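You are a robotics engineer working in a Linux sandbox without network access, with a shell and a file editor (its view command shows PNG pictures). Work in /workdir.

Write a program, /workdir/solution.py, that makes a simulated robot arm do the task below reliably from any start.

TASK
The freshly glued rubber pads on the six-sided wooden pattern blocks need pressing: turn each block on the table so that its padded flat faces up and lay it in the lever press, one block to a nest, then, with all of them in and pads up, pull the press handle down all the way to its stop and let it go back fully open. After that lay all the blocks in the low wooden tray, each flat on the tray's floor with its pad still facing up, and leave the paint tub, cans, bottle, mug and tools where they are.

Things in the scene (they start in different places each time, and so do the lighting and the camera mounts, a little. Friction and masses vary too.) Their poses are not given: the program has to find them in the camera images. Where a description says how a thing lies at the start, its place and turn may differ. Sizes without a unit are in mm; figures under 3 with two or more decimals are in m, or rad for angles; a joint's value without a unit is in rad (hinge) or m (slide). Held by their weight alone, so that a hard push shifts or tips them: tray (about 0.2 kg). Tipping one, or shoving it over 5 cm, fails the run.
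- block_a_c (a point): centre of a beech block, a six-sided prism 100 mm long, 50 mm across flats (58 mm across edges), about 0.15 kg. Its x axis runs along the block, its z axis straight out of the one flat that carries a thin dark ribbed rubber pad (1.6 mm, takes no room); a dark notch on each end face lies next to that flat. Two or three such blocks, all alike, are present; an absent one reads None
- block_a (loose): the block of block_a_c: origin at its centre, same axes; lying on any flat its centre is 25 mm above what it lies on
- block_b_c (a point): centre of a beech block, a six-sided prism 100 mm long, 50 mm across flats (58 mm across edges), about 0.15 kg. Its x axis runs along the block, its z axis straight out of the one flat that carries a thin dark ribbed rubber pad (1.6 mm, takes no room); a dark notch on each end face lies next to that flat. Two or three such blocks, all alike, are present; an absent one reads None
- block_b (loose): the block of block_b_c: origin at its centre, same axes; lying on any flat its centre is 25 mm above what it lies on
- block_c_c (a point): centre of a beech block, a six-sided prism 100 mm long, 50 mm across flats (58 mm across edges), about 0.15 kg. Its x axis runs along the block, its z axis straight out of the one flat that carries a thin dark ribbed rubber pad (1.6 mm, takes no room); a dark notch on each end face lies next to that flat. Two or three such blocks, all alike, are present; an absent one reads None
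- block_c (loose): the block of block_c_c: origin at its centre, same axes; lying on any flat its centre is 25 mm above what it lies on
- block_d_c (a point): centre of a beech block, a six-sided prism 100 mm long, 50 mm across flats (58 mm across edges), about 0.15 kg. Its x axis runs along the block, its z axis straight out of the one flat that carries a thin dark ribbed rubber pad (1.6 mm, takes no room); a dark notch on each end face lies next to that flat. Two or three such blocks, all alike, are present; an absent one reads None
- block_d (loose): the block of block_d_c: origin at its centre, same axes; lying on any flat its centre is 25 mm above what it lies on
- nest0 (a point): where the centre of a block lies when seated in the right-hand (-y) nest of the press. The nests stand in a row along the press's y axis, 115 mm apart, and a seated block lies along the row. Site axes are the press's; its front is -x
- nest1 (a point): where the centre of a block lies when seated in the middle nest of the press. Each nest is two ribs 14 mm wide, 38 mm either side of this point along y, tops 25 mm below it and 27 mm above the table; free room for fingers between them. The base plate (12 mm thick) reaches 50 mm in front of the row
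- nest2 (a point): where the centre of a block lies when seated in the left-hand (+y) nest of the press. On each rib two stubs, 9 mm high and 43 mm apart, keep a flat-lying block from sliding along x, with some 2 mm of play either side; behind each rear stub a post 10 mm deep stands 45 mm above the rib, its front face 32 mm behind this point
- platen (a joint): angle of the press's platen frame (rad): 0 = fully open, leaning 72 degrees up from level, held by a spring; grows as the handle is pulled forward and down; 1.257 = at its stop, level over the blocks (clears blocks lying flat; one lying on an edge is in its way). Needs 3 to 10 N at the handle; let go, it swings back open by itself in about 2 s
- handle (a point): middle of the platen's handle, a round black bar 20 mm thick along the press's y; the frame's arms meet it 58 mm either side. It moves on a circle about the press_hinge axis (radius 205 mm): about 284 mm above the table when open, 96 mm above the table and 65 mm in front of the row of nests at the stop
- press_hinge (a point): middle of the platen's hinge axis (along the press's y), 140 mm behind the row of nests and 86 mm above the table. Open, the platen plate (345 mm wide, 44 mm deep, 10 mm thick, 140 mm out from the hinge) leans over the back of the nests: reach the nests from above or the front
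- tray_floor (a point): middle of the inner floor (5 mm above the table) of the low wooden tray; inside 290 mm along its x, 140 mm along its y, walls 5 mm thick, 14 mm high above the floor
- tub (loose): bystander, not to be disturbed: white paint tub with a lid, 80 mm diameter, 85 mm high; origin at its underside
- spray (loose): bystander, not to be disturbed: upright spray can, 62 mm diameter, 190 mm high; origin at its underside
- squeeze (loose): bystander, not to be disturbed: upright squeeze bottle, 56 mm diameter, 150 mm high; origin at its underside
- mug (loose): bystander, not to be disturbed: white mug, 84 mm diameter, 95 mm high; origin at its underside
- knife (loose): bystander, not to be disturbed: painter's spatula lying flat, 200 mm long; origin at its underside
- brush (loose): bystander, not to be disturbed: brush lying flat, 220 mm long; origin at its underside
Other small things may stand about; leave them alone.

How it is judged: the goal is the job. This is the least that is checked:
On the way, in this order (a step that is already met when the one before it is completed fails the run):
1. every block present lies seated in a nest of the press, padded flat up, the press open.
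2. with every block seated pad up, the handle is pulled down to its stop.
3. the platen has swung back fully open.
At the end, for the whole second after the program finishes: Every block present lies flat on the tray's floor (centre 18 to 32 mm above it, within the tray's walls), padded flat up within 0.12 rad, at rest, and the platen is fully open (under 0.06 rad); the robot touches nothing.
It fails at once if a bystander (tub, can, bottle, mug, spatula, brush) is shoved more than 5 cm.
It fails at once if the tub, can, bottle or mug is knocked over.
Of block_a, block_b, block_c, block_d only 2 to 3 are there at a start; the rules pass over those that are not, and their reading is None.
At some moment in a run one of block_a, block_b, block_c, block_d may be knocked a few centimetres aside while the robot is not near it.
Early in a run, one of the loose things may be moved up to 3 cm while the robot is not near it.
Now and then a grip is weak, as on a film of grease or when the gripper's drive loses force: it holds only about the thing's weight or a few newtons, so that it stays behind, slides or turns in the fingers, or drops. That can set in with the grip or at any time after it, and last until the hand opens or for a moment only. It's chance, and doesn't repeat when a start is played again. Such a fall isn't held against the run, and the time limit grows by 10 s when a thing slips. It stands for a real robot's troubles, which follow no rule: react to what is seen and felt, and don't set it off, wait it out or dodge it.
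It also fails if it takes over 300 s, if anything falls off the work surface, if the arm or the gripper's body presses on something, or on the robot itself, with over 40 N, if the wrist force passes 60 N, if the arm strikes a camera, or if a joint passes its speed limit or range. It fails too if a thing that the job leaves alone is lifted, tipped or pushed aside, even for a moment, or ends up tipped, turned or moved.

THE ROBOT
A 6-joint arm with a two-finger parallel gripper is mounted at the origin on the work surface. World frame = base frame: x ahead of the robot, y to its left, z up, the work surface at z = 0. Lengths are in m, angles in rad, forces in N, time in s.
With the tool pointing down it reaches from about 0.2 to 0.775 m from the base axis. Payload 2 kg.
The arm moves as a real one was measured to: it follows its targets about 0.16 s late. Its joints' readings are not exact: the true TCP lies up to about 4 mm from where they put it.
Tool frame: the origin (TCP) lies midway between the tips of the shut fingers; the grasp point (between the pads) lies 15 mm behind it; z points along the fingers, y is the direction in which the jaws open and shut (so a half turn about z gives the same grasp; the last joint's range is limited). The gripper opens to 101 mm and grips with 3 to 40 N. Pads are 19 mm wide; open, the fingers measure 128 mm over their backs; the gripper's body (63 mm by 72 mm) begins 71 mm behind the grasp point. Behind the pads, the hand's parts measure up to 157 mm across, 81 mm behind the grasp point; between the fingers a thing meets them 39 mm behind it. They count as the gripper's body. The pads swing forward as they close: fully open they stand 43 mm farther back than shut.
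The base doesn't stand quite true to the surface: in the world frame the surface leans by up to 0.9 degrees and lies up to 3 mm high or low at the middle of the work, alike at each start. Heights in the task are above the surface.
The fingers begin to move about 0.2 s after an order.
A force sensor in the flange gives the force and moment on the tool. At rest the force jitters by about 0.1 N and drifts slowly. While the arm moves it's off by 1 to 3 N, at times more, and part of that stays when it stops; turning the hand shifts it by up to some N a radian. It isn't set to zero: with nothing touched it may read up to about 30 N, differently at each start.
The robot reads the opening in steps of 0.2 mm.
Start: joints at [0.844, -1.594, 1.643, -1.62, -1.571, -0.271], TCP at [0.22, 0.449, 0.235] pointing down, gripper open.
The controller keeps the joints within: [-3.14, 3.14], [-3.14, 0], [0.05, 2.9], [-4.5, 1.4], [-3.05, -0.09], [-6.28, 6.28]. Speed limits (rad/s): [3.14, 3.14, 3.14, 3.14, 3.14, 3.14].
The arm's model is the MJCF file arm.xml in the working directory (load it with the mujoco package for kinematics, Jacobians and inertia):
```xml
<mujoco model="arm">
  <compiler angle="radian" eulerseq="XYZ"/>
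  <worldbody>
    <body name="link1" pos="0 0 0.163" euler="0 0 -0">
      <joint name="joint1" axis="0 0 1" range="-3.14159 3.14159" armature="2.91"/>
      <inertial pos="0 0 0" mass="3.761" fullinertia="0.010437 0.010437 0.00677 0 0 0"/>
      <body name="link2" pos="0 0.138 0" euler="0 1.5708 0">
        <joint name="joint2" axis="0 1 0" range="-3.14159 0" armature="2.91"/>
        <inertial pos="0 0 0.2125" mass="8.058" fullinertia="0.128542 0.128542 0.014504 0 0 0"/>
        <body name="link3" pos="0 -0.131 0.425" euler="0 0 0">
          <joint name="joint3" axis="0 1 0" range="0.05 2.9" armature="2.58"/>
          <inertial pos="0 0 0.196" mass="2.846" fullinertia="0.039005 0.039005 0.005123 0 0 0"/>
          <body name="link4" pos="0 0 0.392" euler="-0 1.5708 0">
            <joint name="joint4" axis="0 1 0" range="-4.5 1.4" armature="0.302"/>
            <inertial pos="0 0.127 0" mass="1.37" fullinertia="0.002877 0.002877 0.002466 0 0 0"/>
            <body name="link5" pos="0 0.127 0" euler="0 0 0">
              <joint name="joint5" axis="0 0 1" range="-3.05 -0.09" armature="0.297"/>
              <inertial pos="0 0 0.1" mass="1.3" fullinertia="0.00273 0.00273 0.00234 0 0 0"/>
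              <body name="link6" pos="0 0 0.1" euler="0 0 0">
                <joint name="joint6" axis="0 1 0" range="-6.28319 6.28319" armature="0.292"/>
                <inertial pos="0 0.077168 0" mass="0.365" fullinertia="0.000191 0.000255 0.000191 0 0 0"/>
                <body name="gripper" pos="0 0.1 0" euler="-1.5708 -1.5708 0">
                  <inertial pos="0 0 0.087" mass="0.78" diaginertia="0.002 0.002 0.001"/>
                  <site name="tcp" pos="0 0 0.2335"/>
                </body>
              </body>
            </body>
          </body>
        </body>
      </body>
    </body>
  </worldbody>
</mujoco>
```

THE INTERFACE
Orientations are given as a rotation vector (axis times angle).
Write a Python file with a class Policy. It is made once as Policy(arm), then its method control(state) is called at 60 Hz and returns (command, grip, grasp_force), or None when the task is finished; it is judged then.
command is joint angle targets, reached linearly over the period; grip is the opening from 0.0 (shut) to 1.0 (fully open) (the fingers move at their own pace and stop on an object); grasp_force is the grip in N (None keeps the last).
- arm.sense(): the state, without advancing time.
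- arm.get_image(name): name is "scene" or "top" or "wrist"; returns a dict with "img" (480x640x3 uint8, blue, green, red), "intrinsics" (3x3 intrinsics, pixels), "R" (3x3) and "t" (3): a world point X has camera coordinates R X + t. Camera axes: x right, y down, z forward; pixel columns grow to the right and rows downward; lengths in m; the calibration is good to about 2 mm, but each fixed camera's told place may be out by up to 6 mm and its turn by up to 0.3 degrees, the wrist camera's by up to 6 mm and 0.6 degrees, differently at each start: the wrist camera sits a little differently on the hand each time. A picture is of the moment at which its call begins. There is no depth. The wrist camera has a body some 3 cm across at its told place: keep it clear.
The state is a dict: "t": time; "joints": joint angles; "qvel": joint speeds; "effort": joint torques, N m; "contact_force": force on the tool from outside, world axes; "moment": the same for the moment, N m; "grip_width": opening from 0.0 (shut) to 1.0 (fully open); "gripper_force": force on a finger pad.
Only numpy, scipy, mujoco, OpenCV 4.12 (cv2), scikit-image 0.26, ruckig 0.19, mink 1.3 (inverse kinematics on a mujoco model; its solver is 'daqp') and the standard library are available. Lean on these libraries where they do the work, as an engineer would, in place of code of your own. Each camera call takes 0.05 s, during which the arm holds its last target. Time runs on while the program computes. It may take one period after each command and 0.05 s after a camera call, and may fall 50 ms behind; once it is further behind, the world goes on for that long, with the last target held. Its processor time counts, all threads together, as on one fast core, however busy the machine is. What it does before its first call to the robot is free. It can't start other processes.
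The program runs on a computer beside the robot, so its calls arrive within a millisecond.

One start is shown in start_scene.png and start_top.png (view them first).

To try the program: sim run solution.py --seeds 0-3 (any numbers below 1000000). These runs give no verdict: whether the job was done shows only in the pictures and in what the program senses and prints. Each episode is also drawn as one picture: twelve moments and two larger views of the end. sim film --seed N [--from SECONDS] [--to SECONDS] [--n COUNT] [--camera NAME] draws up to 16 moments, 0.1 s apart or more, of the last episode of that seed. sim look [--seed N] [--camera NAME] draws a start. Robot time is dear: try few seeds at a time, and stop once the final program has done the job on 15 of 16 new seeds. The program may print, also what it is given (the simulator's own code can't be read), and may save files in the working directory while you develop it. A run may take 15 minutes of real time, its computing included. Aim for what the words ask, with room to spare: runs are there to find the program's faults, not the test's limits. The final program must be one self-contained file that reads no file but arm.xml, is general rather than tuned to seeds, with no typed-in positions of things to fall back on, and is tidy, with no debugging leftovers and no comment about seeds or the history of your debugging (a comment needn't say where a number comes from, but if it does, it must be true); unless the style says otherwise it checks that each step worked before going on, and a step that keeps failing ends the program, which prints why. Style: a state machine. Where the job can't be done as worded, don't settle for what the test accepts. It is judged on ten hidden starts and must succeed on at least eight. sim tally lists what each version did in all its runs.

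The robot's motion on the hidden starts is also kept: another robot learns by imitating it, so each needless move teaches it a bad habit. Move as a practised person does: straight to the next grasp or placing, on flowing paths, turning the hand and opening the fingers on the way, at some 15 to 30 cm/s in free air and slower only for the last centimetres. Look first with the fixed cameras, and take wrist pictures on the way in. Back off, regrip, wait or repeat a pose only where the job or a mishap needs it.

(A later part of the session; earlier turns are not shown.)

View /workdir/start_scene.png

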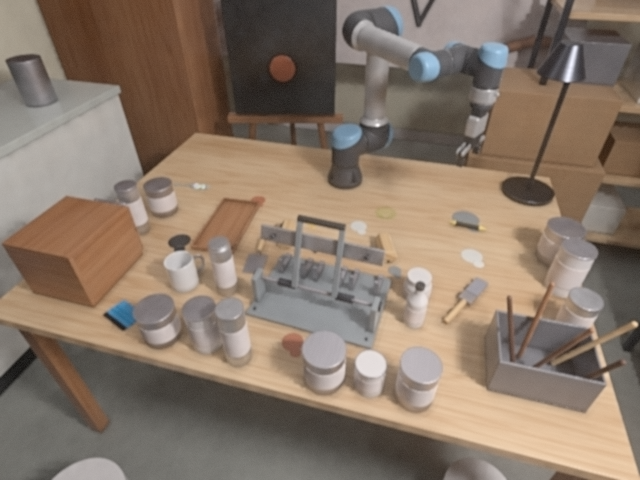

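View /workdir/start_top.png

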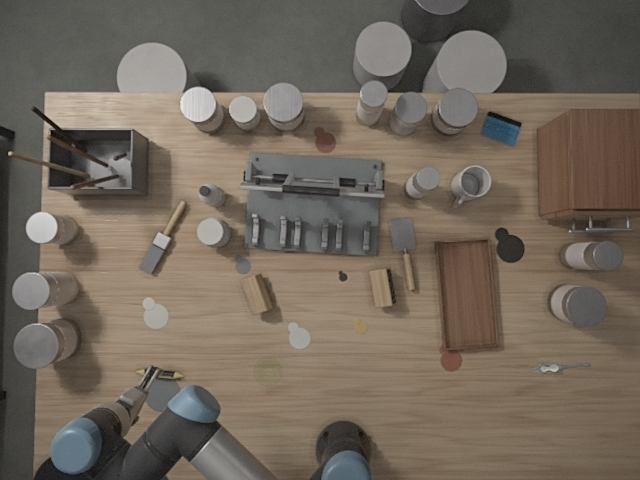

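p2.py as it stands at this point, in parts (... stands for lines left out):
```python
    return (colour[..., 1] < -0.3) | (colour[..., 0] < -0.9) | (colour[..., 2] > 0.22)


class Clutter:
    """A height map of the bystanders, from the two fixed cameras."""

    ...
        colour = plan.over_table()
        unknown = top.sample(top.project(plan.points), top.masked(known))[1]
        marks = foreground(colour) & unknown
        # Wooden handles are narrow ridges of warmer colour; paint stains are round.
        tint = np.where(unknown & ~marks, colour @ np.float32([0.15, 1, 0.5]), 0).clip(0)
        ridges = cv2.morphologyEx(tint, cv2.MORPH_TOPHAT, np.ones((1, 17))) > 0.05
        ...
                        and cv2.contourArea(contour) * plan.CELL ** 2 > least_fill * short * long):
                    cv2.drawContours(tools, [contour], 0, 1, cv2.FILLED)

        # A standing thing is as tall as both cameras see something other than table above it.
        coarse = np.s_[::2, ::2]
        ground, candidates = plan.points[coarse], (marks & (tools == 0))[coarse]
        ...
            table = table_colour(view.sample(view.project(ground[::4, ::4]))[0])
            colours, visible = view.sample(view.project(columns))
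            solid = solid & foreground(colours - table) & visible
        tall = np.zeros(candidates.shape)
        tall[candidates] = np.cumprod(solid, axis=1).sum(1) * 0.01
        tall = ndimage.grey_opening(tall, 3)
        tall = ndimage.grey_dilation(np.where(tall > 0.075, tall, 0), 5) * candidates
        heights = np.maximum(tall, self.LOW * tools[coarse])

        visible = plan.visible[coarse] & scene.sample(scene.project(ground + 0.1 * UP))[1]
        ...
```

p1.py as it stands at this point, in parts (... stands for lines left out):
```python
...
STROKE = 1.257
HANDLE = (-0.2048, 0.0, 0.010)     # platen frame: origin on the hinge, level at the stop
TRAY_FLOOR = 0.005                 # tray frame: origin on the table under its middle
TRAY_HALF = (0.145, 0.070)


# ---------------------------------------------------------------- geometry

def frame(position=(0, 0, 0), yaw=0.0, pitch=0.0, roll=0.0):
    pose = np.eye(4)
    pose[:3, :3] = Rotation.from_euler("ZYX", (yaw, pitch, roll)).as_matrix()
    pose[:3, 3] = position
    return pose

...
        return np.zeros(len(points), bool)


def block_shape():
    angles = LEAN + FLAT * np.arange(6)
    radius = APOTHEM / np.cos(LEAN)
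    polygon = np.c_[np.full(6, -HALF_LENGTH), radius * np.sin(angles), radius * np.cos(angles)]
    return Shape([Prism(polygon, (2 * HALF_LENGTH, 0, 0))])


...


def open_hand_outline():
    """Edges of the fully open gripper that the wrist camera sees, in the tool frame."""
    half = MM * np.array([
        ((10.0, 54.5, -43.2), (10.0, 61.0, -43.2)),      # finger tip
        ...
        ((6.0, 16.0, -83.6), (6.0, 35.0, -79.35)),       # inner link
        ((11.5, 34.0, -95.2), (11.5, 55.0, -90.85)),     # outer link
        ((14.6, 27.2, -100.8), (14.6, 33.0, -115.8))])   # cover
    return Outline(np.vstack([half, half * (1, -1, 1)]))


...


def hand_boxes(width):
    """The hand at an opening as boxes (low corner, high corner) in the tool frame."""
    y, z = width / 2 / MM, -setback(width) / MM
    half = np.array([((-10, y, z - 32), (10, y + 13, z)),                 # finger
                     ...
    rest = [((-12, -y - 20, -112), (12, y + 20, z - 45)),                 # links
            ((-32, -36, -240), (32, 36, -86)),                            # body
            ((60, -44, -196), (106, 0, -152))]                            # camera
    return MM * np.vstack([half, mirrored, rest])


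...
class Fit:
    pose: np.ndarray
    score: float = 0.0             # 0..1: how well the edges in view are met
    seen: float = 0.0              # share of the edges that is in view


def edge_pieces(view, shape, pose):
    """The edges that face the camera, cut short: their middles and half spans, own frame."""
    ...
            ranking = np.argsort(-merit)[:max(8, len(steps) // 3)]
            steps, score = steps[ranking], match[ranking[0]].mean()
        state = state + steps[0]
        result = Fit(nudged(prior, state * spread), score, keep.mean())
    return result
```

```bash
cd /workdir; python3 - <<'E'
s=open('p2.py').read()
a=s.index("        # Wooden handles are");b=s.index("        # A standing thing")
s=s[:a]+'''        tools = flat_tools(marks, np.where(unknown & ~marks, colour @ np.float32([0.15, 1, 0.5]), 0))

'''+s[b:]
s=s.replace("class Clutter:",'''def flat_tools(marks, tint):
    """Plan mask of the brush and spatula: an oblong grey head and a warm handle in line with it."""
    tools = np.zeros(marks.shape, np.uint8)
    ridges = cv2.morphologyEx(tint.clip(0, 0.15), cv2.MORPH_TOPHAT, np.ones((1, 21)))
    heads = cv2.morphologyEx(marks.astype(np.uint8), cv2.MORPH_OPEN, np.ones((5, 5)))
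    for contour in cv2.findContours(heads, cv2.RETR_LIST, cv2.CHAIN_APPROX_SIMPLE)[0]:
        centre, sides, angle = cv2.minAreaRect(contour)
        short, long = sorted(sides)
        if (short * Plan.CELL > 0.07 or not 0.055 < long * Plan.CELL < 0.14
                or cv2.contourArea(contour) < 0.83 * short * long):
            continue
        angles = np.radians(angle + 90 * (sides[1] > sides[0]) + np.r_[-6:7:3, 174:187:3])
        reach = np.linspace(long / 2, 0.21 / Plan.CELL - long / 2, 20)
        lines = centre + np.c_[np.cos(angles), np.sin(angles)][:, None] * reach[:, None]
        handle = lines[cv2.remap(ridges, np.float32(lines), None, cv2.INTER_LINEAR).sum(1).argmax()]
        cv2.drawContours(tools, [contour], 0, 1, cv2.FILLED)
        cv2.polylines(tools, [np.int32(handle.round())], False, 1, 8)
    return tools


class Clutter:''')
s=s.replace("        tall = np.zeros(candidates.shape)","        solid[:, :2] = True\n        solid = ndimage.median_filter(solid, (1, 3))\n        tall = np.zeros(candidates.shape)")
s=s.replace("self.LOW * tools[coarse]","self.LOW * (tools & unknown)[coarse]")
open('p2.py','w').write(s)
s=open('p1.py').read()
s=s.replace("TRAY_HALF = (0.145, 0.070)\n","""TRAY_HALF = (0.145, 0.070)

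HOLD = 0.0093                      # hand frame: the tool frame moved back to a held block's centre
FULL_OPENING = 0.101
OPENINGS = (0.078, 0.069, 0.063)   # around a block, roomiest first
BLOCK_FORCE = 25.0
HANDLE_FORCE = 25.0
TRAVEL_HEIGHT = 0.125
""")
s=s.replace("sees, in the tool frame","sees, in the hand frame").replace("half * (1, -1, 1)]))","half * (1, -1, 1)]) + HOLD * UP)")
s=s.replace("high corner) in the tool frame","high corner) in the hand frame").replace("np.vstack([half, mirrored, rest])","np.vstack([half, mirrored, rest]) + HOLD * UP")
s=s.replace("    seen: float = 0.0              # share of the edges that is in view\n","    seen: float = 0.0              # share of the edges that is in view\n    spread: np.ndarray = None      # what is left of the prior's spread\n")
s=s.replace("        result = Fit(nudged(prior, state * spread), score, keep.mean())","        left = np.diag(np.linalg.inv((weight[ranking[0]] @ outer).reshape(6, 6) + np.eye(6)))\n        result = Fit(nudged(prior, state * spread), score, keep.mean(), spread * np.sqrt(left))")
open('p1.py','w').write(s)
E
cat > p3.py <<'E'


# ---------------------------------------------------------------- what is known of the bench

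class Failure(Exception):
    """The job cannot go on."""


def upright(pose):
    """A block's pose, relabelled so that z comes out of its uppermost flat."""
    return max(pose @ TURNS, key=lambda turned: turned[2, 2])


def levelled(pose):
    return frame(pose[:3, 3], heading(pose))


def slant(pose):
    """Angle between a pose's z axis and the vertical."""
    return np.arccos(np.clip(pose[2, 2], -1, 1))


def overlapping(a, b):
    """Whether two blocks at these poses would share room."""
    axis = np.outer(np.linspace(-0.03, 0.03, 5), (1, 0, 0))
    return np.linalg.norm(transform(a, axis)[:, None] - transform(b, axis), axis=2).min() < 0.036


@dataclass(eq=False)
class Thing:
    shape: Shape
    pose: np.ndarray
    spread: tuple = (0.008, 0.008, 0.004, 0.012, 0.012, 0.02)
    measured: bool = False         # by the wrist camera

    @property
    def corners(self):
        return transform(self.pose, self.shape.corners)


@dataclass(eq=False)
class Block(Thing):
    """Its pose has z out of the flat that is most likely the padded one."""

    evidence: np.ndarray = field(default_factory=lambda: np.zeros(6))
    place: str = None              # "nest" or "tray" once it is seen to lie there as it should
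    lost: bool = False
    grasps: int = 0

    @property
    def pad_known(self):
        return self.evidence[0] - self.evidence[1:].max() > 0.7

    def observe(self, view, pose, hidden):
        """Take over a fitted pose and weigh what the picture shows of the pad."""
        labellings = np.concatenate([pose @ TURNS, pose @ frame(yaw=np.pi) @ TURNS])
        pose = max(labellings, key=lambda other: np.sum(other[:3, :3] * self.pose[:3, :3]))
        if self.lost or distance(pose, self.pose) > 0.018:
            self.evidence *= 0.1
        evidence = self.evidence + pad_evidence(view, pose, hidden)
        best = evidence.argmax()
        self.pose = pose @ TURNS[best]
        self.evidence = np.roll(evidence - evidence[best], -best).clip(-2.0)
        self.lost = False


class Bench:
    """The press, the tray, the blocks and the bystanders, kept up to date from pictures."""

    TOP_SPREAD = (0.006, 0.005, 0.001, 0.001, 0.001, 0.05)

    def __init__(self, top, scene):
        plan = Plan(top, 0.012)
        colour = plan.over_table()
        plate = plan.rectangle(colour[..., 1] < -0.3, (0.262, 0.365))
        tray = plan.rectangle(colour[..., 2] > 0.17, (0.3, 0.15))
        if plate is None or tray is None:
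            raise Failure("the top camera does not show both the press and the tray")
        press = plate @ frame((-0.085, 0, 0))
        self.press = Thing(PRESS, fit_edges(top, PRESS, press, self.TOP_SPREAD).pose)
        self.tray = Thing(TRAY, fit_edges(top, TRAY, tray, self.TOP_SPREAD).pose)
        self.top_shift, self.top_checks = np.zeros(3), 0
        self.blocks = []
        self.find_blocks(top, scene)
        self.clutter = Clutter()
        self.clutter.update(top, scene, self.modelled())

    def find_blocks(self, top, scene):
        guesses = block_guesses(Plan(top, APOTHEM, (0.2, -0.55), (0.75, 0.6)), 60)
        fits = [fit_edges(top, BLOCK, guess, self.TOP_SPREAD) for guess in guesses
                if block_likeness(top, guess) > 0.08]
        rated = [(fit.score * block_likeness(top, fit.pose), fit.pose) for fit in fits if fit.score > 0.41]
        behind_press = scene.masked([self.press_corners()])
        for rating, pose in sorted(rated, key=lambda pair: -pair[0]):
            if any(overlapping(pose, block.pose) for block in self.blocks):
                continue
            side = fit_edges(scene, BLOCK, pose, (0.006, 0.006, 0.002, 0.001, 0.001, 0.02), behind_press)
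            if side.seen > 0.8:
                rating += 1.5 * (side.score - 0.37)
            if rating > 0.3 and len(self.blocks) < len(NEST_Y):
                self.blocks.append(Block(BLOCK, pose))
                self.blocks[-1].observe(top, pose, None)
        if len(self.blocks) < 2:
            raise Failure("the top camera shows fewer than two blocks")

    def nest(self, y):
        return self.press.pose @ frame((0, y, NEST_Z), np.pi / 2)

    def platen(self, angle=0.0):
        return self.press.pose @ frame(HINGE, pitch=STROKE - angle)

    def press_corners(self):
        return np.vstack([self.press.corners, transform(self.platen(), PLATEN.corners)])

    def modelled(self):
        return [self.press_corners(), self.tray.corners] + [block.corners for block in self.blocks]

    def others(self, block):
        return [other for other in self.blocks if other is not block and not other.lost]

    def obstacles(self, block):
        """Points on everything but this block."""
        things = [self.press, self.tray] + self.others(block)
        return np.vstack([transform(thing.pose, thing.shape.surface) for thing in things]
                         + [transform(self.platen(), PLATEN.surface), self.clutter.points])

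    def place_of(self, block):
        """Whether a block lies pad up in a nest or on the tray's floor."""
        if not block.pad_known or slant(block.pose) > 0.07:
            return None
        for y in NEST_Y:
            pose = inverse(self.nest(y)) @ block.pose
            if (np.abs(pose[:3, 3]) < (0.008, 0.005, 0.005)).all() and abs(pose[1, 0]) < 0.08:
                return "nest"
        pose = inverse(self.tray.pose) @ block.pose
        inside = (np.abs(transform(pose, BLOCK.corners)[:, :2]) < np.add(TRAY_HALF, 0.007)).all()
        return "tray" if inside and abs(pose[2, 3] - TRAY_FLOOR - APOTHEM) < 0.009 else None

    def hidden_from(self, view, block):
        """Mask of what stands between the camera and a block."""
        nearer = [other.corners for other in self.others(block)
                  if distance(other.pose, view.pose) < distance(block.pose, view.pose)]
        return view.masked(nearer)

    def note_measured(self, thing, pose):
        """A thing's first wrist measurement also tells how far out the top camera is."""
        offset = (pose[:3, 3] - thing.pose[:3, 3]) * (1, 1, 0)
        first, thing.measured = not thing.measured, True
        if first and np.linalg.norm(offset) < 0.018:
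            self.top_checks += 1
            offset /= self.top_checks
            self.top_shift += offset
            self.clutter.points += offset
            for other in [self.press, self.tray] + self.blocks:
                if not other.measured:
                    other.pose = shifted(other.pose, offset)

    def measure_fixture(self, view, thing):
        """Refine the pose of the press or the tray from a wrist picture."""
        hidden = view.masked([block.corners for block in self.others(None)])
        fit = fit_edges(view, thing.shape, thing.pose, thing.spread, hidden)
        if fit.score < 0.36 or fit.seen < 0.15:
            return False
        self.note_measured(thing, fit.pose)
        thing.pose = fit.pose
        thing.spread = np.hypot(fit.spread, (0.002, 0.002, 0.001, 0.002, 0.002, 0.004))
        return True

    def measure_block(self, view, block, thorough=False):
        """Refine a block's pose from a wrist picture: True, False if it is not there, None if hidden."""
        hidden = self.hidden_from(view, block)
        prior = upright(block.pose)
        shift = 0.004 if block.measured else 0.007
        fit = fit_edges(view, BLOCK, levelled(prior), (shift, shift, 0.003, 0.012, 0.012, 0.04), hidden)
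        if fit.seen < 0.55:
            return None
        if thorough or fit.score < 0.45 or slant(prior) > 0.05:
            askew = fit_edges(view, BLOCK, prior, (0.005, 0.005, 0.005, 0.12, 0.08, 0.06), hidden)
            if askew.score > fit.score + 0.05:
                fit = askew
        if fit.score < 0.42 or block_likeness(view, fit.pose, hidden) < 0.35:
            return False
        self.note_measured(block, fit.pose)
        moved = distance(fit.pose, block.pose) > 0.006
        block.observe(view, fit.pose, hidden)
        if thorough or moved:
            block.place = self.place_of(block)
        return True

    def measure_held(self, view, block, hand):
        """Refine a held block's pose: it can only slide and turn between the pads."""
        shape = block_shape(inverse(hand) @ block.pose)
        fits = [fit_edges(view, shape, hand, (0.003, 0.0005, 0.002, 0.005, 0.03, 0.005))]
        if fits[0].score < 0.5:
            fits += [fit_edges(view, shape, hand @ frame(pitch=pitch), (0.006, 0.001, 0.006, 0.03, 0.12, 0.02))
                     for pitch in (-0.6, -0.3, 0, 0.3, 0.6)]
        fit = max(fits, key=lambda each: each.score + 0.04 * (each is fits[0]))
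        if fit.score > 0.4:
            block.observe(view, fit.pose @ inverse(hand) @ block.pose, None)
        return fit.score > 0.4

    def resting_poses(self, view, guess):
        """Ways in which a block could lie on the line of sight through a guess, with their spreads."""
        eye, ray = view.pose[:3, 3], guess[:3, 3] - view.pose[:3, 3]

        def at(height, pitch=0.0, roll=0.0):
            return frame(eye + ray * (height - eye[2]) / ray[2], heading(guess), pitch, roll)

        poses = [(at(APOTHEM), (0.006, 0.005, 0.003, 0.012, 0.012, 0.06))]
        for thing, height in ((self.press, 0.055), (self.tray, 0.038)):
            local = transform(inverse(thing.pose), guess[:3, 3])[:2]
            corners = thing.shape.corners[:, :2]
            if (local > corners.min(0) - 0.05).all() and (local < corners.max(0) + 0.05).all():
                poses += [(at(height, pitch, roll), (0.006, 0.005, 0.008, 0.13, 0.11, 0.06))
                          for pitch in (-0.25, 0, 0.25) for roll in (-0.35, 0, 0.35)]
        return poses

    def search_block(self, view, block, radius):
        """Look for a block around where it was last."""
        centre = block.pose[:2, 3]
        low, high = np.maximum(centre - radius, (0.1, -0.7)), np.minimum(centre + radius, (0.9, 0.7))
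        others = self.others(block)
        guesses = [guess for guess in block_guesses(Plan(view, 0.035, low, high), 40)
                   if not any(overlapping(guess, other.pose) for other in others)]
        best, best_rating = None, 0.3
        for guess in guesses[:int(50 * radius)]:
            for prior, spread in self.resting_poses(view, guess):
                fit = fit_edges(view, BLOCK, prior, spread)
                if fit.score > 0.44 and fit.seen > 0.6:
                    rating = fit.score * block_likeness(view, fit.pose) ** 0.7
                    if rating > best_rating:
                        best, best_rating = fit.pose, rating
            if best_rating > 0.47:
                break
        if best is not None:
            block.observe(view, best, None)
            block.place = None
        return best is not None

    def review(self, top, scene, held):
        """Notice from the fixed cameras what has been moved meanwhile."""
        for block in self.others(held):
            fit = fit_edges(top, BLOCK, upright(block.pose), self.TOP_SPREAD)
            gone = fit.score < 0.38 or block_likeness(top, fit.pose) < 0.35
            if fit.seen > 0.95 and gone and block.place is None:
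                self.search_block(top, block, 0.13)
        fit = fit_edges(top, TRAY, self.tray.pose, (0.016, 0.016, 0.001, 0.001, 0.001, 0.05))
        if fit.seen > 0.6 and fit.score > 0.45 and distance(fit.pose, self.tray.pose) > 0.01:
            self.tray = Thing(TRAY, fit.pose)
        self.clutter.update(top, scene, self.modelled())


# ---------------------------------------------------------------- choosing grasps and places

DOWN = frame(roll=np.pi)
BLOCK_BOX = np.array([[(-HALF_LENGTH, -0.029, -0.029), (HALF_LENGTH, 0.029, 0.029)]])


@dataclass
class Choice:
    hand: np.ndarray               # pose of the hand
    opening: float
    cost: float                    # one more grasp costs 1
    place: str = None


def cheapest(choices, extra_cost):
    """The best choice; the extra cost is worked out only for those that could still win."""
    best = None
    for choice in sorted(choices, key=lambda each: each.cost):
        if best is not None and choice.cost >= best.cost:
            break
        choice.cost += extra_cost(choice)
        if best is None or choice.cost < best.cost:
            best = choice
    return best


def around(points, pose, radius):
    return points[(np.abs(points[:, 0] - pose[0, 3]) < radius) & (np.abs(points[:, 1] - pose[1, 3]) < radius)]


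def clearance(points, pose, boxes):
    """Least distance from points to boxes given in the frame of a pose; at most 30 mm."""
    local = pose[:3, :3].T @ (points - pose[:3, 3]).T
    low, high = boxes[:, 0, :, None], boxes[:, 1, :, None]
    local = local[:, ((local > low.min(0) - 0.03) & (local < high.max(0) + 0.03)).all(0)]
    return np.maximum(low - local, local - high).max(1).min(initial=0.03)


def way_out(hand):
    """Direction, per unit of height, in which the hand comes to and leaves a block."""
    direction = 0.8 * UP - hand[:3, 2]
    return direction / direction[2]


def above(hand, height):
    return shifted(hand, way_out(hand) * (height - hand[2, 3]))


def crowding(points, hand, opening):
    """Cost of the want of room for the hand at a block and on its way there."""
    boxes = hand_boxes(opening)
    room = min(clearance(points, shifted(hand, rise * way_out(hand)), boxes) for rise in (0, 0.03))
    lowest = transform(hand, box_corners(hand_boxes(2 * APOTHEM)))[..., 2].min()
    return 200 * max(0.0, 0.005 - min(room, lowest + 0.012)) + 10 * max(0.0, 0.012 - room)


def lean(hand):
    return slant(hand @ DOWN)


def reachable(hand):
    wrist = hand[:3, 3] - 0.324 * hand[:3, 2]
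    return lean(hand) < 0.95 and 0.27 < np.hypot(*wrist[:2]) < 0.8


def turning(hand, now):
    return abs(wrap(heading(hand) - heading(now)))


def rolls_needed(pose):
    return round(slant(pose) / FLAT)


def grips(pose):
    """Hand poses, in a block's frame, that can hold it, each with the grasps needed after it."""
    standing = abs(pose[2, 0]) > 0.8
    for step, flip in itertools.product(range(-5, 7), (0, np.pi)):
        later = abs(step) // 2 if step % 2 else max(1, abs(step) // 2) + 1.2    # even: across edges
        if standing:
            end = np.sign(pose[2, 0])
            yield (frame((0.02 * end, 0, 0), roll=step * LEAN) @ frame(pitch=0.75 * end)
                   @ frame(0.008 * UP, flip) @ DOWN), later
        else:
            for slide in (0, -0.016, 0.016, -0.03, 0.03):
                yield frame((slide, 0, 0), roll=step * LEAN) @ frame(yaw=flip) @ DOWN, later + 800 * slide ** 2


def choose_grasp(bench, block, now):
    """How to take a block, the hand being at a given pose now."""
    choices = []
    for grip, later in grips(block.pose):
        hand = block.pose @ grip
        if reachable(hand):
            # With the camera on the far side it sees the press as well as the block.
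            cost = later + 0.25 * turning(hand, now) + 0.15 * (1 - hand[0, 0]) + max(0.0, lean(hand) - 0.6)
            choices += [Choice(hand, opening, cost + 0.06 * k * k) for k, opening in enumerate(OPENINGS)]
    points = around(bench.obstacles(block), block.pose, 0.22)
    return cheapest(choices, lambda choice: crowding(points, choice.hand, choice.opening))


def choose_fixture_place(bench, block, grip, now, place):
    """Where to lay a held block pad up in a nest or the tray; None if this grip cannot."""
    choices = []
    if place == "nest":
        spots = [(bench.nest(y), distance(bench.nest(y), now) + 0.3 * y + 0.1) for y in NEST_Y]
        walls = [transform(other.pose, BLOCK.surface) for other in bench.others(block)]
        wanted_gap = 0.004
    else:
        spots = [(bench.tray.pose @ frame((x, 0, TRAY_FLOOR + APOTHEM), np.pi / 2), 3 * (0.09 - x))
                 for x in np.arange(0.09, -0.1, -0.005)]
        walls = [transform(other.pose, BLOCK.surface) for other in bench.others(block)]
        wanted_gap = 0.022
    for (spot, cost), flip in itertools.product(spots, (0, np.pi)):
        hand = spot @ frame(yaw=flip) @ grip
        from_front = hand[:3, 2] @ bench.press.pose[:3, 0] > 0.3
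        if lean(hand) < 0.65 and reachable(hand) and (from_front or place == "tray"):
            choices += [Choice(hand, opening, cost + 0.3 * turning(hand, now) + 0.06 * k * k, place)
                        for k, opening in enumerate(OPENINGS)]
    points = around(bench.obstacles(block), spots[len(spots) // 2][0], 0.3)
    walls = np.vstack(walls + [np.zeros((0, 3))])

    def extra_cost(choice):
        gap = clearance(walls, choice.hand @ inverse(grip), BLOCK_BOX)
        if gap < 0.002:
            return 10.0
        return 30 * max(0.0, wanted_gap - gap) + crowding(points, choice.hand, choice.opening)

    best = cheapest(choices, extra_cost)
    return best if best is not None and best.cost < 3 else None


def choose_table_place(bench, block, grip, now):
    """Where on the table to lay a held block, rolled on, with room for the next grasp."""
    start = block.pose[:3, 3].copy()
    if start[2] > APOTHEM + 0.012 or slant(upright(block.pose)) > 0.07:
        start[2] = APOTHEM
    offsets = np.array([0, 0.012, 0.025, 0.04, 0.06, 0.08, 0.11, 0.14, 0.18, 0.23, 0.28, 0.34, 0.4])
    offsets = np.r_[-offsets[1:], offsets]
    choices = []
    for turn in TURNS:
        hand = turn @ grip
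        if lean(hand) > 0.95:
            continue
        kept = heading(now) - heading(hand)
        for yaw in (kept, np.pi * round(kept / np.pi)):
            base = frame(start, yaw) @ hand
            cost = max(1, rolls_needed(turn)) + 0.1 * (yaw != kept) + 0.25 * abs(yaw - kept)
            for dx, dy in itertools.product(offsets[np.abs(offsets) < 0.25], offsets):
                if 0.33 < start[0] + dx < 0.6 or dx == dy == 0:
                    moved = base.copy()
                    moved[:2, 3] += dx, dy
                    choices.append(Choice(moved, OPENINGS[0], cost + 4 * np.hypot(dx, dy)))
    points = bench.obstacles(block)

    def extra_cost(choice):
        pose = choice.hand @ inverse(grip)
        near = around(points, pose, 0.2)
        gap = clearance(near, upright(pose), BLOCK_BOX)
        if gap < 0 or not reachable(choice.hand):
            return 10.0
        following = min((pose @ frame(roll=roll) @ frame(yaw=np.pi * (grip[0, 0] < 0)) @ DOWN
                         for roll in LEAN + FLAT * np.arange(6)),
                        key=lambda hand: lean(hand) + 0.1 * hand[:3, 2] @ pose[:3, 2])
        return (60 * max(0.0, 0.012 - gap) + 2 * (not reachable(following))
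                + crowding(near, choice.hand, choice.opening) + crowding(near, following, choice.opening))

    return cheapest(choices, extra_cost)


def travel_height(points, start, end, opening, holding):
    """The lowest height at which the hand crosses from above one pose to above another with room."""
    boxes = np.vstack([hand_boxes(opening)] + [BLOCK_BOX] * holding)
    points = points[points[:, 2] > 0.065]
    heights = TRAVEL_HEIGHT + np.array([0, 0.02, 0.045, 0.075])
    for height in heights:
        if all(clearance(points, pose, boxes) > 0.012
               for pose in between(above(start, height), above(end, height), 9)[1:-1]):
            break
    return height


# ---------------------------------------------------------------- motion

def coordinates(hand, near_yaw):
    """A hand pose as x, y, z, yaw, pitch and tilt; the yaw near a given one, within the wrist's range."""
    yaw, pitch, tilt = Rotation.from_matrix((hand @ DOWN)[:3, :3]).as_euler("ZYX")
    yaw = near_yaw + wrap(yaw - near_yaw)
    return np.r_[hand[:3, 3], yaw if abs(yaw) < 4.8 else wrap(yaw), pitch, tilt]


def hand_pose(values):
    return frame(values[:3], *values[3:]) @ DOWN


def between(start, end, count):
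    first = coordinates(start, 0.0)
    return [hand_pose(values) for values in np.linspace(first, coordinates(end, first[3]), count)]


class Motion:
    """The hand's target as a sum of jerk-limited strokes; overlapping strokes round the corners."""

    SPEED, ACCELERATION, JERK = 0.28, 0.9, 4.5
    LEVERS = np.array([0.19, 0.26, 0.26])      # length that counts for a radian of yaw, pitch, tilt

    def __init__(self, hand):
        self.origin = self.end = coordinates(hand, 0.0)
        self.strokes, self.clock = [], 0.0

    @property
    def goal(self):
        return hand_pose(self.end)

    @property
    def time_left(self):
        return max([start + profile.duration - self.clock for start, profile, _ in self.strokes] + [0.0])

    def add_path(self, path, length, speed, overlap):
        """Add a stroke: path(s) is its displacement at s = 0..1.  It starts so long before the others end."""
        limits = ruckig.InputParameter(1)
        limits.target_position = [1.0]
        limits.max_velocity = [speed / length]
        limits.max_acceleration = [self.ACCELERATION / length]
        limits.max_jerk = [self.JERK / length]
        profile = ruckig.Trajectory(1)
        ruckig.Ruckig(1).calculate(limits, profile)
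        self.strokes.append((self.clock + max(0.0, self.time_left - overlap), profile, path))
        self.end = self.end + path(1.0)

    def add(self, hand, overlap=np.inf, speed=SPEED):
        """Add a straight stroke from the present goal to a new one."""
        change = coordinates(hand, self.end[3]) - self.end
        length = max(np.linalg.norm(change[:3]), np.abs(change[3:] * self.LEVERS).max(), 1e-4)
        self.add_path(lambda s: s * change, length, speed, overlap)

    def advance(self, seconds):
        self.clock += seconds
        values, running = 0.0, []
        for start, profile, path in self.strokes:
            if self.clock >= start + profile.duration:
                self.origin = self.origin + path(1.0)
                continue
            running.append((start, profile, path))
            if self.clock > start:
                values = values + path(profile.at_time(self.clock - start)[0][0])
        self.strokes = running
        return self.origin + values

    def give(self, offset):
        """Shift the whole motion."""
        self.origin, self.end = (values + np.r_[offset, 0, 0, 0] for values in (self.origin, self.end))

    def halt(self, hand=None):
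        """Stop at the present target, or at a given pose."""
        now = self.advance(0.0)
        self.origin = self.end = now if hand is None else coordinates(hand, now[3])
        self.strokes = []


class Robot:
    """The arm's kinematics, gripper, force sensor and cameras."""

    JOINT_SPEED = 2.5

    def __init__(self, arm):
        self.arm = arm
        self.model = mujoco.MjModel.from_xml_path("arm.xml")
        self.data = mujoco.MjData(self.model)
        self.target = mink.Configuration(self.model)
        self.task = mink.FrameTask("tcp", "site", position_cost=1.0, orientation_cost=1.0)
        self.limits = [mink.ConfigurationLimit(self.model, min_distance_from_limits=0.03)]
        self.opening, self.grip_force = FULL_OPENING, BLOCK_FORCE
        self.camera_fix = np.eye(4)
        self.motion, self.force_zero, self.behind = None, None, False

    def sense(self, state):
        self.time = state["t"]
        self.width = state["grip_width"] * FULL_OPENING
        self.squeeze = state["gripper_force"]
        self.data.qpos[:] = state["joints"]
        mujoco.mj_kinematics(self.model, self.data)
        tool = np.eye(4)
        tool[:3] = np.c_[self.data.site("tcp").xmat.reshape(3, 3), self.data.site("tcp").xpos]
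        self.hand = tool @ frame(-HOLD * UP)
        if self.motion is None:
            self.target.update(np.array(state["joints"]))
            self.motion, self.force_zero = Motion(self.hand), np.array(state["contact_force"])
        self.force = state["contact_force"] - self.force_zero

    def rezero(self, share):
        """Take a share of the force now read as the sensor's own error."""
        self.force_zero += share * self.force

    def command(self):
        """The next period's command; the motion waits while a joint is at its speed cap."""
        tool = hand_pose(self.motion.advance(0.0 if self.behind else PERIOD)) @ frame(HOLD * UP)
        self.task.set_target(mink.SE3.from_matrix(tool))
        before = self.target.q
        for _ in range(2):
            step = mink.solve_ik(self.target, [self.task], 1.0, "daqp", 1e-6, limits=self.limits)
            self.target.integrate_inplace(step, 1.0)
        step = self.target.q - before
        excess = np.abs(step).max() / (self.JOINT_SPEED * PERIOD)
        self.behind = excess > 1
        if self.behind:
            self.target.update(before + step / excess)
        return self.target.q, self.opening / FULL_OPENING, self.grip_force

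    def wrist_view(self):
        self.sense(self.arm.sense())
        view = View(self.arm.get_image("wrist"))
        view.pose = view.pose @ self.camera_fix
        cover = MM * np.array([(x, y, z) for x in (-15, 15) for y, z in
                               ((-25, -95), (25, -95), (-38, -125), (38, -125))]) + HOLD * UP
        parts = np.vstack([box_corners(hand_boxes(self.width)[:-2]), cover[None]])
        view.hidden = view.masked(transform(self.hand, parts))
        view.hidden = np.maximum(view.hidden, np.arange(480)[:, None] > 400).astype(np.uint8)
        return view

    def calibrate(self, view):
        """Find how the wrist camera really sits from its picture of the open gripper."""
        outline = Outline(transform(inverse(view.pose) @ self.hand, OPEN_HAND.edges))
        fit = fit_edges(view, outline, view.pose, [0.004] * 3 + [0.005] * 3, np.zeros_like(view.hidden))
        if fit.score < 0.55:
            raise Failure("the wrist camera does not show the open gripper")
        self.camera_fix = inverse(fit.pose) @ view.pose
        view.pose = view.pose @ self.camera_fix

    def fixed_view(self, name, shift=(0, 0, 0)):
        """A fixed camera's picture with the arm masked out."""
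        view = View(self.arm.get_image(name))
        view.pose = shifted(view.pose, shift)
        joints = self.data.xpos
        elbow = joints[2] + 0.425 * self.data.xmat[2].reshape(3, 3)[:, 2]
        chain = [joints[0], joints[1], joints[2], elbow, *joints[3:]]
        ball = np.array([p for p in itertools.product((-1, 0, 1), repeat=3) if any(p)], float)
        ball *= 0.075 / np.linalg.norm(ball, axis=1)[:, None]
        links = [np.vstack([a + ball, b + ball]) for a, b in itertools.pairwise(chain)]
        hand = transform(self.hand, box_corners(hand_boxes(FULL_OPENING))).reshape(-1, 1, 3) + ball / 4
        view.hidden = view.masked(links + [hand.reshape(-1, 3)])
        return view


# ---------------------------------------------------------------- the state machine

class Mishap(Exception):
    """A step went wrong in a way that the robot can recover from."""


class Policy:
    """Each state is a generator that yields once a period and returns the next state."""

    MAX_GRASPS = 12                # of one block
    MAX_MISHAPS = 10
    MAX_PULLS = 4

    def __init__(self, arm):
        cv2.setNumThreads(1)
        self.robot = Robot(arm)
        self.bench = None
        self.destination = "nest"
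        self.block = None          # the block being worked on
        self.grip = None           # the hand's pose in that block's frame while it is held
        self.choice = None         # the grasp or place that the hand is heading for
        self.handle_error = np.zeros(3)
        self.mishaps = self.pulls = 0
        self.steps = self.run()

    def control(self, state):
        self.robot.sense(state)
        return None if next(self.steps, True) else self.robot.command()

    def run(self):
        state = self.survey
        while state is not None:
            try:
                state = yield from state()
            except Mishap as mishap:
                self.report(mishap)
                state = self.recover
            except Failure as failure:
                self.report(f"giving up: {failure}")
                state = None

    def report(self, message):
        print(f"{self.robot.time:.1f} s: {message}")

    @property
    def motion(self):
        return self.robot.motion

    # ------------------------------------------------------------ waiting and watching

    def tick(self, free=True):
        """Let a period pass, watching for a fall and, in free air, for a collision."""
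        yield
        robot = self.robot
        if self.grip is not None:
            self.block.pose = robot.hand @ inverse(self.grip)
            if robot.width < 0.044:
                raise Mishap("the block slipped out of the fingers")
        if free:
            if np.linalg.norm(robot.force) > 20:
                raise Mishap("the hand met something")
            if np.linalg.norm(robot.force) < 6:
                robot.rezero(0.1)

    def travel(self, until=0.0):
        """Follow the motion until only so much of its time is left."""
        while self.motion.time_left > until:
            yield from self.tick()

    def wait(self, seconds, done=lambda: False):
        deadline = self.robot.time + seconds
        while self.robot.time < deadline and not done():
            yield from self.tick(free=False)

    def fingers_stopped(self, widest):
        """Wait until the closing fingers stand still on something no wider than given."""
        widths = []

        def still():
            widths.append(self.robot.width)
            return len(widths) > 4 and widths[-1] < widest and np.ptp(widths[-5:]) < 0.0005

        yield from self.wait(1.5, still)

    def look(self, target=None, thorough=False):
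        """Take a wrist picture and measure the blocks in it; say whether the target was found."""
        view, bench = self.robot.wrist_view(), self.bench
        found = None
        if target is not None:
            found = bench.measure_block(view, target, thorough)
            if found is False:
                found = bench.search_block(view, target, 0.13)
        yield from self.check_others(view, target)
        return found

    def check_others(self, view, target):
        for block in self.bench.others(target):
            if distance(block.pose, view.pose) < 0.6 and self.bench.measure_block(view, block) is False:
                self.bench.search_block(view, block, 0.13)
            yield from self.tick(free=False)

    def cross_to(self, end, hover=None):
        """Rise from where the hand is and cross to above a pose."""
        start = self.motion.goal
        height = travel_height(self.bench.obstacles(self.block), start, end, self.robot.width,
                               self.grip is not None)
        if start[2, 3] < height - 0.01:
            self.motion.add(above(start, height))
        self.motion.add((hover or above)(end, height), overlap=0.45)
        return height

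    # ------------------------------------------------------------ states

    def survey(self):
        """Find everything before the first move."""
        robot = self.robot
        self.bench = Bench(robot.fixed_view("top"), robot.fixed_view("scene"))
        view = robot.wrist_view()
        robot.calibrate(view)
        yield from self.check_others(view, None)
        return self.decide

    def decide(self):
        """Pick the next block, or the next part of the job."""
        yield from ()
        bench, now = self.bench, self.motion.goal
        if any(block.lost for block in bench.blocks):
            return self.search
        waiting = [block for block in bench.blocks if block.place != self.destination]
        if not waiting:
            return self.reach_handle if self.destination == "nest" else self.finish
        options = []
        for block in waiting:
            choice = choose_grasp(bench, block, now)
            if choice is not None:
                detour = choice.cost - max(0, rolls_needed(block.pose) - 1)
                if detour < 6:
                    options.append((detour + 3 * distance(block.pose, now), block, choice))
        if not options:
            raise Failure("there is no room to grasp the blocks that are left")
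        _, self.block, self.choice = min(options, key=lambda option: option[0])
        self.block.grasps += 1
        if self.block.grasps > self.MAX_GRASPS:
            raise Failure(f"a block is not in place after {self.MAX_GRASPS} grasps")
        return self.swing if self.can_swing() else self.reach

    def can_swing(self):
        """Whether the open fingers can turn about the block straight to its next grasp."""
        now, choice = self.motion.goal, self.choice
        if distance(now, choice.hand) > 0.035 or turning(choice.hand, now) > 0.3 or not self.block.pad_known:
            return False
        points = around(self.bench.obstacles(None), now, 0.22)
        boxes = hand_boxes(choice.opening)
        return all(clearance(points, pose, boxes) > 0.002 for pose in between(now, choice.hand, 7)[1:-1])

    def swing(self):
        """Lean the open hand over to the block's other side."""
        self.robot.opening = self.choice.opening
        self.motion.add(self.choice.hand)
        return (yield from self.close_in())

    def hover(self, hand, height):
        """Where to be before going down to a block: upright over its end if the pad is still to be found."""
        if self.block.pad_known:
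            return above(hand, height)
        return frame((*hand[:2, 3], height), heading(hand)) @ frame((0.03, 0, 0)) @ DOWN

    def reach(self):
        """Cross to the block, measuring it on the way."""
        block = self.block
        height = self.cross_to(self.choice.hand, self.hover)
        for time_left in (0.55, 0.2, 0.0):
            yield from self.travel(time_left)
            if time_left == 0:
                yield from self.wait(0.2)
            found = yield from self.look(block)
            if found and block.pad_known:
                break
        if not found:
            block.lost = True
            raise Mishap("a block is not where it was")
        if block.place == self.destination:
            return self.decide
        self.choice = choose_grasp(self.bench, block, self.motion.goal)
        if self.choice is None or self.choice.cost > 8:
            return self.decide
        self.robot.opening = self.choice.opening
        self.motion.add(above(self.choice.hand, height))
        self.motion.add(self.choice.hand, overlap=0.5)
        return (yield from self.close_in())

    def close_in(self):
        """Correct the last centimetres to the grasp from a close picture."""
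        yield from self.travel(0.35)
        block = self.block
        before = block.pose
        grip = inverse(upright(before)) @ self.choice.hand
        if self.bench.measure_block(self.robot.wrist_view(), block):
            hand = upright(block.pose) @ grip
            if np.sum(hand[:3, :3] * self.choice.hand[:3, :3]) > 2.9:
                self.motion.add(hand)
        yield from self.travel()
        return self.grasp

    def grasp(self):
        """Close the fingers; the fixed cameras check the bench meanwhile."""
        robot, block = self.robot, self.block
        robot.opening, robot.grip_force = 0.03, BLOCK_FORCE
        yield
        self.bench.review(robot.fixed_view("top", self.bench.top_shift), robot.fixed_view("scene"), block)
        yield from self.fingers_stopped(0.061)
        if not 0.046 < robot.width < 0.061:
            raise Mishap("the fingers did not close on the block")
        # The pads centre the block and square it up.
        held = inverse(robot.hand) @ block.pose
        normals = held[:3, :3] @ (TURNS if robot.width < 0.054 else TURNS @ frame(roll=LEAN))[:, :3, 2].T
        square = Rotation.align_vectors([(0, 1, 0)], [normals[:, normals[1].argmax()]])[0]
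        held[:3, :3], held[1, 3] = square.as_matrix() @ held[:3, :3], 0.0
        self.grip, block.place = inverse(held), None
        return self.carry

    def carry(self):
        """Take the block to its destination or, if its pad cannot yet come up, roll it on the table."""
        bench, block, now = self.bench, self.block, self.motion.goal
        self.choice = choice = (choose_fixture_place(bench, block, self.grip, now, self.destination)
                                or choose_table_place(bench, block, self.grip, now))
        if choice is None or choice.cost > 9:
            raise Failure("there is no room to lay the block down")
        short_of = shifted(choice.hand, 0.004 * way_out(choice.hand))
        if choice.place is None and distance(now, choice.hand) < 0.045 and now[2, 3] < 0.04:
            self.motion.add(shifted(now, 0.014 * UP))
            self.motion.add(shifted(short_of, 0.010 * UP), overlap=0.35)
            self.motion.add(short_of, overlap=0.35)
            return self.set_down
        fixture = {"nest": bench.press, "tray": bench.tray}.get(choice.place)
        height = self.cross_to(choice.hand)
        for time_left in (0.6, 0.4):
            yield from self.travel(time_left)
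            view = self.robot.wrist_view()
            spot = choice.hand @ inverse(self.grip)
            block.pose = self.robot.hand @ inverse(self.grip)
            bench.measure_held(view, block, self.robot.hand)
            self.grip = inverse(block.pose) @ self.robot.hand
            if fixture is not None:
                before = fixture.pose
                bench.measure_fixture(view, fixture)
                spot = fixture.pose @ inverse(before) @ spot
            choice.hand = spot @ self.grip
            short_of = shifted(choice.hand, 0.004 * way_out(choice.hand))
            if time_left > 0.5:
                yield from self.check_others(view, block)
                if not self.place_is_free():
                    return self.carry
                self.motion.add(above(choice.hand, height))
                self.motion.add(short_of, overlap=0.42)
            else:
                self.motion.add(short_of)
        return self.set_down

    def place_is_free(self):
        """Whether the chosen place still suits, now that it and the grip have been seen."""
        hand, bench = self.choice.hand, self.bench
        spot = upright(hand @ inverse(self.grip))
        return (lean(hand) < (0.65 if self.choice.place else 0.95)
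                and all(clearance(transform(other.pose, BLOCK.surface), spot, BLOCK_BOX) >= 0
                        for other in bench.others(self.block)))

    def set_down(self):
        """Go on down slowly until the block is felt to rest."""
        robot, hand = self.robot, self.choice.hand
        self.motion.add(shifted(hand, -0.008 * UP), overlap=0.2, speed=0.02)
        while robot.hand[2, 3] > hand[2, 3] + 0.006 and self.motion.time_left > 0.6 or self.motion.time_left > 0.8:
            yield from self.tick()
        deadline = robot.time + 1.2
        while robot.force[2] < 4 and robot.time < deadline:
            yield from self.tick(free=False)
        self.motion.halt(robot.hand)
        return self.release

    def release(self):
        """Open the fingers and see how the block lies."""
        robot, block = self.robot, self.block
        robot.opening, self.grip = self.choice.opening, None
        yield from self.wait(1.0, lambda: robot.width > min(0.066, robot.opening - 0.001))
        if not (yield from self.look(block, thorough=True)):
            block.lost = True
            raise Mishap("the block is not where it was laid")
        if self.choice.place not in (None, block.place):
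            self.report(f"the block does not lie well in the {self.choice.place}")
        return self.decide

    def handle_grip(self, angle):
        """The hand's pose on the handle at a platen angle; it leans more as the handle comes down."""
        share = angle / STROKE
        press = self.bench.press.pose
        side = np.sign(self.robot.hand[:3, 0] @ press[:3, 1])
        hand = press @ frame(pitch=-0.1 - 0.45 * share) @ frame(yaw=side * np.pi / 2) @ DOWN
        hand[:3, 3] = transform(self.bench.platen(angle), HANDLE) + (1 - share) * self.handle_error
        return hand @ frame(0.005 * UP)

    def before_handle(self, y):
        """A pose in front of the open platen, above the handle's height."""
        hand = self.handle_grip(0.6 * STROKE)
        hand[:3, 3] = transform(self.bench.press.pose, (-0.01, y, 0.32))
        return hand

    def measure_platen(self, view):
        """How far the handle is from where the open press has it; None if it is not seen."""
        platen = self.bench.platen()
        fit = fit_edges(view, PLATEN, platen, (0.002, 0.002, 0.002, 0.004, 0.025, 0.004))
        return transform(fit.pose, HANDLE) - transform(platen, HANDLE) if fit.score > 0.35 else None

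    def reach_handle(self):
        """Rise to the handle, checking on the way that the blocks are still seated, and grip it."""
        robot, bench, now = self.robot, self.bench, self.motion.goal
        self.block = None
        self.pulls += 1
        if self.pulls > self.MAX_PULLS:
            raise Failure("the handle could not be pulled to its stop")
        if now[2, 3] < TRAVEL_HEIGHT - 0.01:
            self.motion.add(above(now, TRAVEL_HEIGHT))
        if now[2, 3] < 0.3:
            self.motion.add(self.before_handle(0.0), overlap=0.5)
        yield from self.travel(0.6)
        view = robot.wrist_view()
        bench.measure_fixture(view, bench.press)
        yield from self.check_others(view, None)
        if any(block.place != "nest" for block in bench.blocks):
            self.report("a block has left its nest")
            return self.decide
        robot.opening = 0.055
        self.motion.add(shifted(self.handle_grip(0.0), 0.04 * UP), overlap=0.6)
        yield from self.travel(0.4)
        error = self.measure_platen(robot.wrist_view())
        if error is not None:
            self.handle_error = error
        self.motion.add(self.handle_grip(0.0), overlap=0.35)
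        yield from self.travel()
        robot.opening, robot.grip_force = 0.0, HANDLE_FORCE
        yield from self.fingers_stopped(0.03)
        if not 0.016 < robot.width < 0.024:
            self.report("the fingers did not close on the handle")
            return self.leave_handle
        return self.pull

    def add_arc(self, start, end, speed, overlap):
        """Move the hand with the handle from one platen angle to another."""
        first = coordinates(self.handle_grip(start), self.motion.end[3])
        self.motion.add_path(lambda s: coordinates(self.handle_grip(start + s * (end - start)), first[3]) - first,
                             max(abs(end - start), 1e-3) * np.linalg.norm(HANDLE), speed, overlap)

    def follow_handle(self):
        """Let a period pass, giving way along the lever; returns the platen's angle and resistance."""
        yield
        robot, press = self.robot, self.bench.press.pose
        lever = transform(inverse(press) @ robot.hand, -0.005 * UP) - HINGE
        angle = STROKE + np.arctan2(HANDLE[2], -HANDLE[0]) - np.arctan2(lever[2], -lever[0])
        outward = press[:3, :3] @ (lever * (1, 0, 1)) / np.linalg.norm(lever)
        strain = robot.force @ outward
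        self.motion.give(outward * PERIOD * 0.0005 * np.clip(strain - np.clip(strain, -10, 10), -20, 20))
        return angle, robot.force @ np.cross(press[:3, 1], outward)

    def pull(self):
        """Pull the handle down until its stop is felt, then let the spring take it back in the hand."""
        robot = self.robot
        self.add_arc(0.0, STROKE - 0.04, 0.2, np.inf)
        self.add_arc(STROKE - 0.04, STROKE + 0.12, 0.025, 0.2)
        stopped = False
        while self.motion.time_left > 0 and not stopped and 0.012 < robot.width < 0.03:
            angle, resistance = yield from self.follow_handle()
            stopped = resistance > (18 if angle > STROKE - 0.06 else 30)
        self.motion.halt(robot.hand if stopped else None)
        yield from self.wait(0.25)
        if stopped and angle > STROKE - 0.025:
            self.destination = "tray"
        else:
            self.report("the handle did not reach its stop")
        angle, _ = yield from self.follow_handle()
        if robot.width > 0.012:
            self.add_arc(angle, 0.02, 0.22, np.inf)
        while self.motion.time_left > 0 and robot.width > 0.012:
            yield from self.follow_handle()
        if robot.width <= 0.012:
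            self.report("the handle slipped out of the fingers")
            self.motion.halt()
            yield from self.wait(2.0)
            self.motion.add(self.before_handle(0.0))
            yield from self.travel()
        return self.leave_handle

    def leave_handle(self):
        """Let go of the handle and see that the platen is fully open."""
        robot = self.robot
        robot.opening = OPENINGS[0]
        yield from self.wait(1.0, lambda: robot.width > 0.034)
        self.motion.add(shifted(self.motion.goal, (0.32 - self.motion.goal[2, 3]) * UP))
        yield from self.travel(0.35)
        for _ in range(8):
            error = self.measure_platen(robot.wrist_view())
            if error is not None and np.linalg.norm(error - self.handle_error) < 0.007:
                break
            yield from self.wait(0.4)
        else:
            raise Failure("the platen has not swung back fully open")
        if self.destination == "tray":
            self.motion.add(self.before_handle(0.0), overlap=0.3)
        return self.decide

    def finish(self):
        """Withdraw, and see that every block still lies in the tray."""
        self.block = None
        self.motion.add(above(self.motion.goal, max(0.15, self.motion.goal[2, 3])))
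        yield from self.travel()
        yield from self.look()
        if any(block.place != "tray" for block in self.bench.blocks):
            return self.decide
        self.report(f"done: {len(self.bench.blocks)} blocks pressed and in the tray")
        return None

    def recover(self):
        """Stop, let go and rise clear; the block is then looked for afresh."""
        robot = self.robot
        self.mishaps += 1
        if self.mishaps > self.MAX_MISHAPS:
            raise Failure("too many mishaps")
        push = np.linalg.norm(robot.force)
        self.motion.halt(shifted(robot.hand, 0.002 * robot.force / push) if push > 10 else None)
        if self.block is not None:
            self.block.lost, self.block.place = True, None
        self.grip = None
        robot.opening = max(robot.opening, OPENINGS[1])
        yield from self.wait(0.6)
        robot.rezero(1.0)
        if robot.hand[2, 3] < 0.15:
            self.motion.add(above(self.motion.goal, 0.16))
        yield from self.wait(self.motion.time_left + 0.2)
        robot.rezero(1.0)
        return self.decide

    def search(self):
        """Look for a lost block: from the wrist, from the top, then with the arm out of the way."""
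        robot, bench = self.robot, self.bench
        block = next(block for block in bench.blocks if block.lost)
        yield from self.travel()
        if bench.search_block(robot.wrist_view(), block, 0.16):
            return self.decide
        for turn in (0.0, 0.6, 0.5):
            if turn:
                raised = shifted(self.motion.goal, (0.26 - self.motion.goal[2, 3]) * UP)
                raised[:2, 3] *= 0.45 / np.hypot(*raised[:2, 3])
                self.motion.add(raised)
                self.motion.add(frame(yaw=turn if block.pose[1, 3] < 0.1 else -turn) @ raised, overlap=0.4)
                yield from self.travel()
                yield from self.wait(0.2)
            if bench.search_block(robot.fixed_view("top", bench.top_shift), block, 0.25 + turn / 2):
                return self.decide
        raise Failure("a block cannot be found")
E
python3 - <<'E'
s=open('p1.py').read()
s=s.replace("def block_shape():","def block_shape(pose=np.eye(4)):").replace("Prism(polygon, (2 * HALF_LENGTH, 0, 0))","Prism(transform(pose, polygon), 2 * HALF_LENGTH * pose[:3, 0])")
open('p1.py','w').write(s)
E
cat > tail.py <<'E'

# ---- development harness
import pickle,time as _t,traceback
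np.set_printoptions(precision=1,suppress=True,linewidth=200)
def six(T): return np.r_[T[:3,3]*1e3,Rotation.from_matrix(T[:3,:3]).as_euler('ZYX',degrees=True)]
LOG=[];TR=[];PIC=[];NOW=[0]
def L(*a): LOG.append(f'{NOW[0]:6.2f} '+' '.join(f'{x:.2f}' if isinstance(x,(float,np.floating)) else str(x) for x in a))
_vi=View.__init__
def vi(s,p): _vi(s,p);s.rec=dict(t=NOW[0],p=p,fits=[],v=s.__dict__);s.n=len(PIC);PIC.append(s.rec)
View.__init__=vi
_fe=fit_edges;SC=[]
def fit_edges(v,sh,pr,sp,hidden=None):
    f=_fe(v,sh,pr,sp,hidden);SC.append(f'{f.score:.2f}/{f.seen:.1f}')
    n={id(BLOCK):'BLOCK',id(PRESS):'PRESS',id(TRAY):'TRAY',id(PLATEN):'PLATEN'}.get(id(sh))
    if n and f.score>.3:v.rec['fits'].append((n,f.pose,f.score))
    return f
_bl=block_likeness
def block_likeness(*a):
    r=_bl(*a);SC.append(f'L{r:.2f}');return r
def wrapm(n):
    o=getattr(Bench,n)
    def g(s,v,th,*a):
        SC.clear();b=th.pose;t=_t.process_time();r=o(s,v,th,*a);isb=th in s.blocks
        if r is not None:L('   ',n[-7:],f'#{v.n}',s.blocks.index(th) if isb else 'F',r,SC[:8],six(th.pose),'d',(th.pose-b)[:3,3]*1e3,*((th.evidence[1:].max(),th.place) if isb else ()),f'{(_t.process_time()-t)*1e3:.0f}ms')
        return r
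    setattr(Bench,n,g)
for n in('measure_fixture','measure_block','measure_held','search_block'):wrapm(n)
def wraps(n):
    o=getattr(Policy,n)
    def g(s):
        c=s.choice;r=s.robot
        L(n.upper(),s.bench.blocks.index(s.block) if s.block in getattr(s.bench,'blocks',[]) else '','hand',six(r.hand@DOWN),'F',r.force,f'w{r.width*1e3:.1f} sq{r.squeeze:.0f}',*(('to',six(c.hand@DOWN),c.opening*1e3,c.cost,c.place) if c and n in('reach','swing','set_down') else ()))
        return (yield from o(s))
    setattr(Policy,n,g)
for n in 'swing reach grasp carry set_down release reach_handle pull leave_handle finish recover search'.split():wraps(n)
_mp=Policy.measure_platen
def mp(s,v): SC.clear();r=_mp(s,v);L('    platen',f'#{v.n}',SC,None if r is None else r*1e3);return r
Policy.measure_platen=mp
_rp=Policy.report
Policy.report=lambda s,m:(L('!!',m),_rp(s,m))
_c=Policy.control
def c(s,st):
    NOW[0]=st['t']
    try:r=_c(s,st)
    except Exception: print(traceback.format_exc());r=None
    b=s.robot;TR.append(np.r_[st['t'],six(b.hand@DOWN),b.force,b.width*1e3,b.squeeze,st['joints']])
    if not hasattr(s,'tag'):s.tag=f'd/r_{_t.time():.3f}';s.k=0;print(s.tag)
    if len(LOG)>s.k:open(s.tag+'.txt','a').write('\n'.join(LOG[s.k:])+'\n');s.k=len(LOG)
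    if r is None or st['t']>200:
        for p in PIC:p['pose']=p['v']['pose'];p['hidden']=np.packbits(p.pop('v')['hidden'])
        pickle.dump((np.array(TR),PIC),open(s.tag+'.pkl','wb'));return None
    return r
Policy.control=c
E
cat > go.sh <<'E'
cat p1.py p2.py p3.py > solution.py; cat solution.py tail.py $2 > dev.py
sim run dev.py --seeds $1 > o.txt
python3 - <<'P'
import re,os
o=open('o.txt').read()
for s,f in re.findall(r'seed (\d+): .*?(d/r_[\d.]+)',o,re.S):
    for e in('.txt','.pkl'):
        if os.path.exists(f+e):os.rename(f+e,f'd/run{s}{e}')
print(re.sub(r'  printed:\n|    d/r_.*\n|\(forces smoothed.*?\)','',o))
P
E
time sh go.sh 2; cat d/run2.txt
```

```text
seed 2: stopped at 98.25 s: the program stopped with an error, or used up its computing time (98.25 s, 3.58 s of it while the program computed)
  peaks : {'wrist_N': 31.23, 'joint_speed': 0.58}
    Exception ignored in: <_io.BufferedWriter name='d/r_1799219589.963.pkl'>
    Traceback (most recent call last):
      File "/workdir/dev.py", line 1654, in c
        pickle.dump((np.array(TR),PIC),open(s.tag+'.pkl','wb'));return None
    OSError: [Errno 27] File too large
    Traceback (most recent call last):
      File "/workdir/dev.py", line 1654, in c
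        pickle.dump((np.array(TR),PIC),open(s.tag+'.pkl','wb'));return None
        ~~~~~~~~~~~^^^^^^^^^^^^^^^^^^^^^^^^^^^^^^^^^^^^^^^^^^^^
    OSError: [Errno 27] File too large
    60.4 s: the hand met something
    64.9 s: the block slipped out of the fingers
    74.8 s: the block is not where it was laid
    98.2 s: done: 3 blocks pressed and in the tray
seed 2 drawn, picture: /workdir/pics/film_25_2.png
1 run


real	3m48.133s
user	0m0.064s
sys	0m0.014s
cat: d/run2.txt: No such file or directory
```

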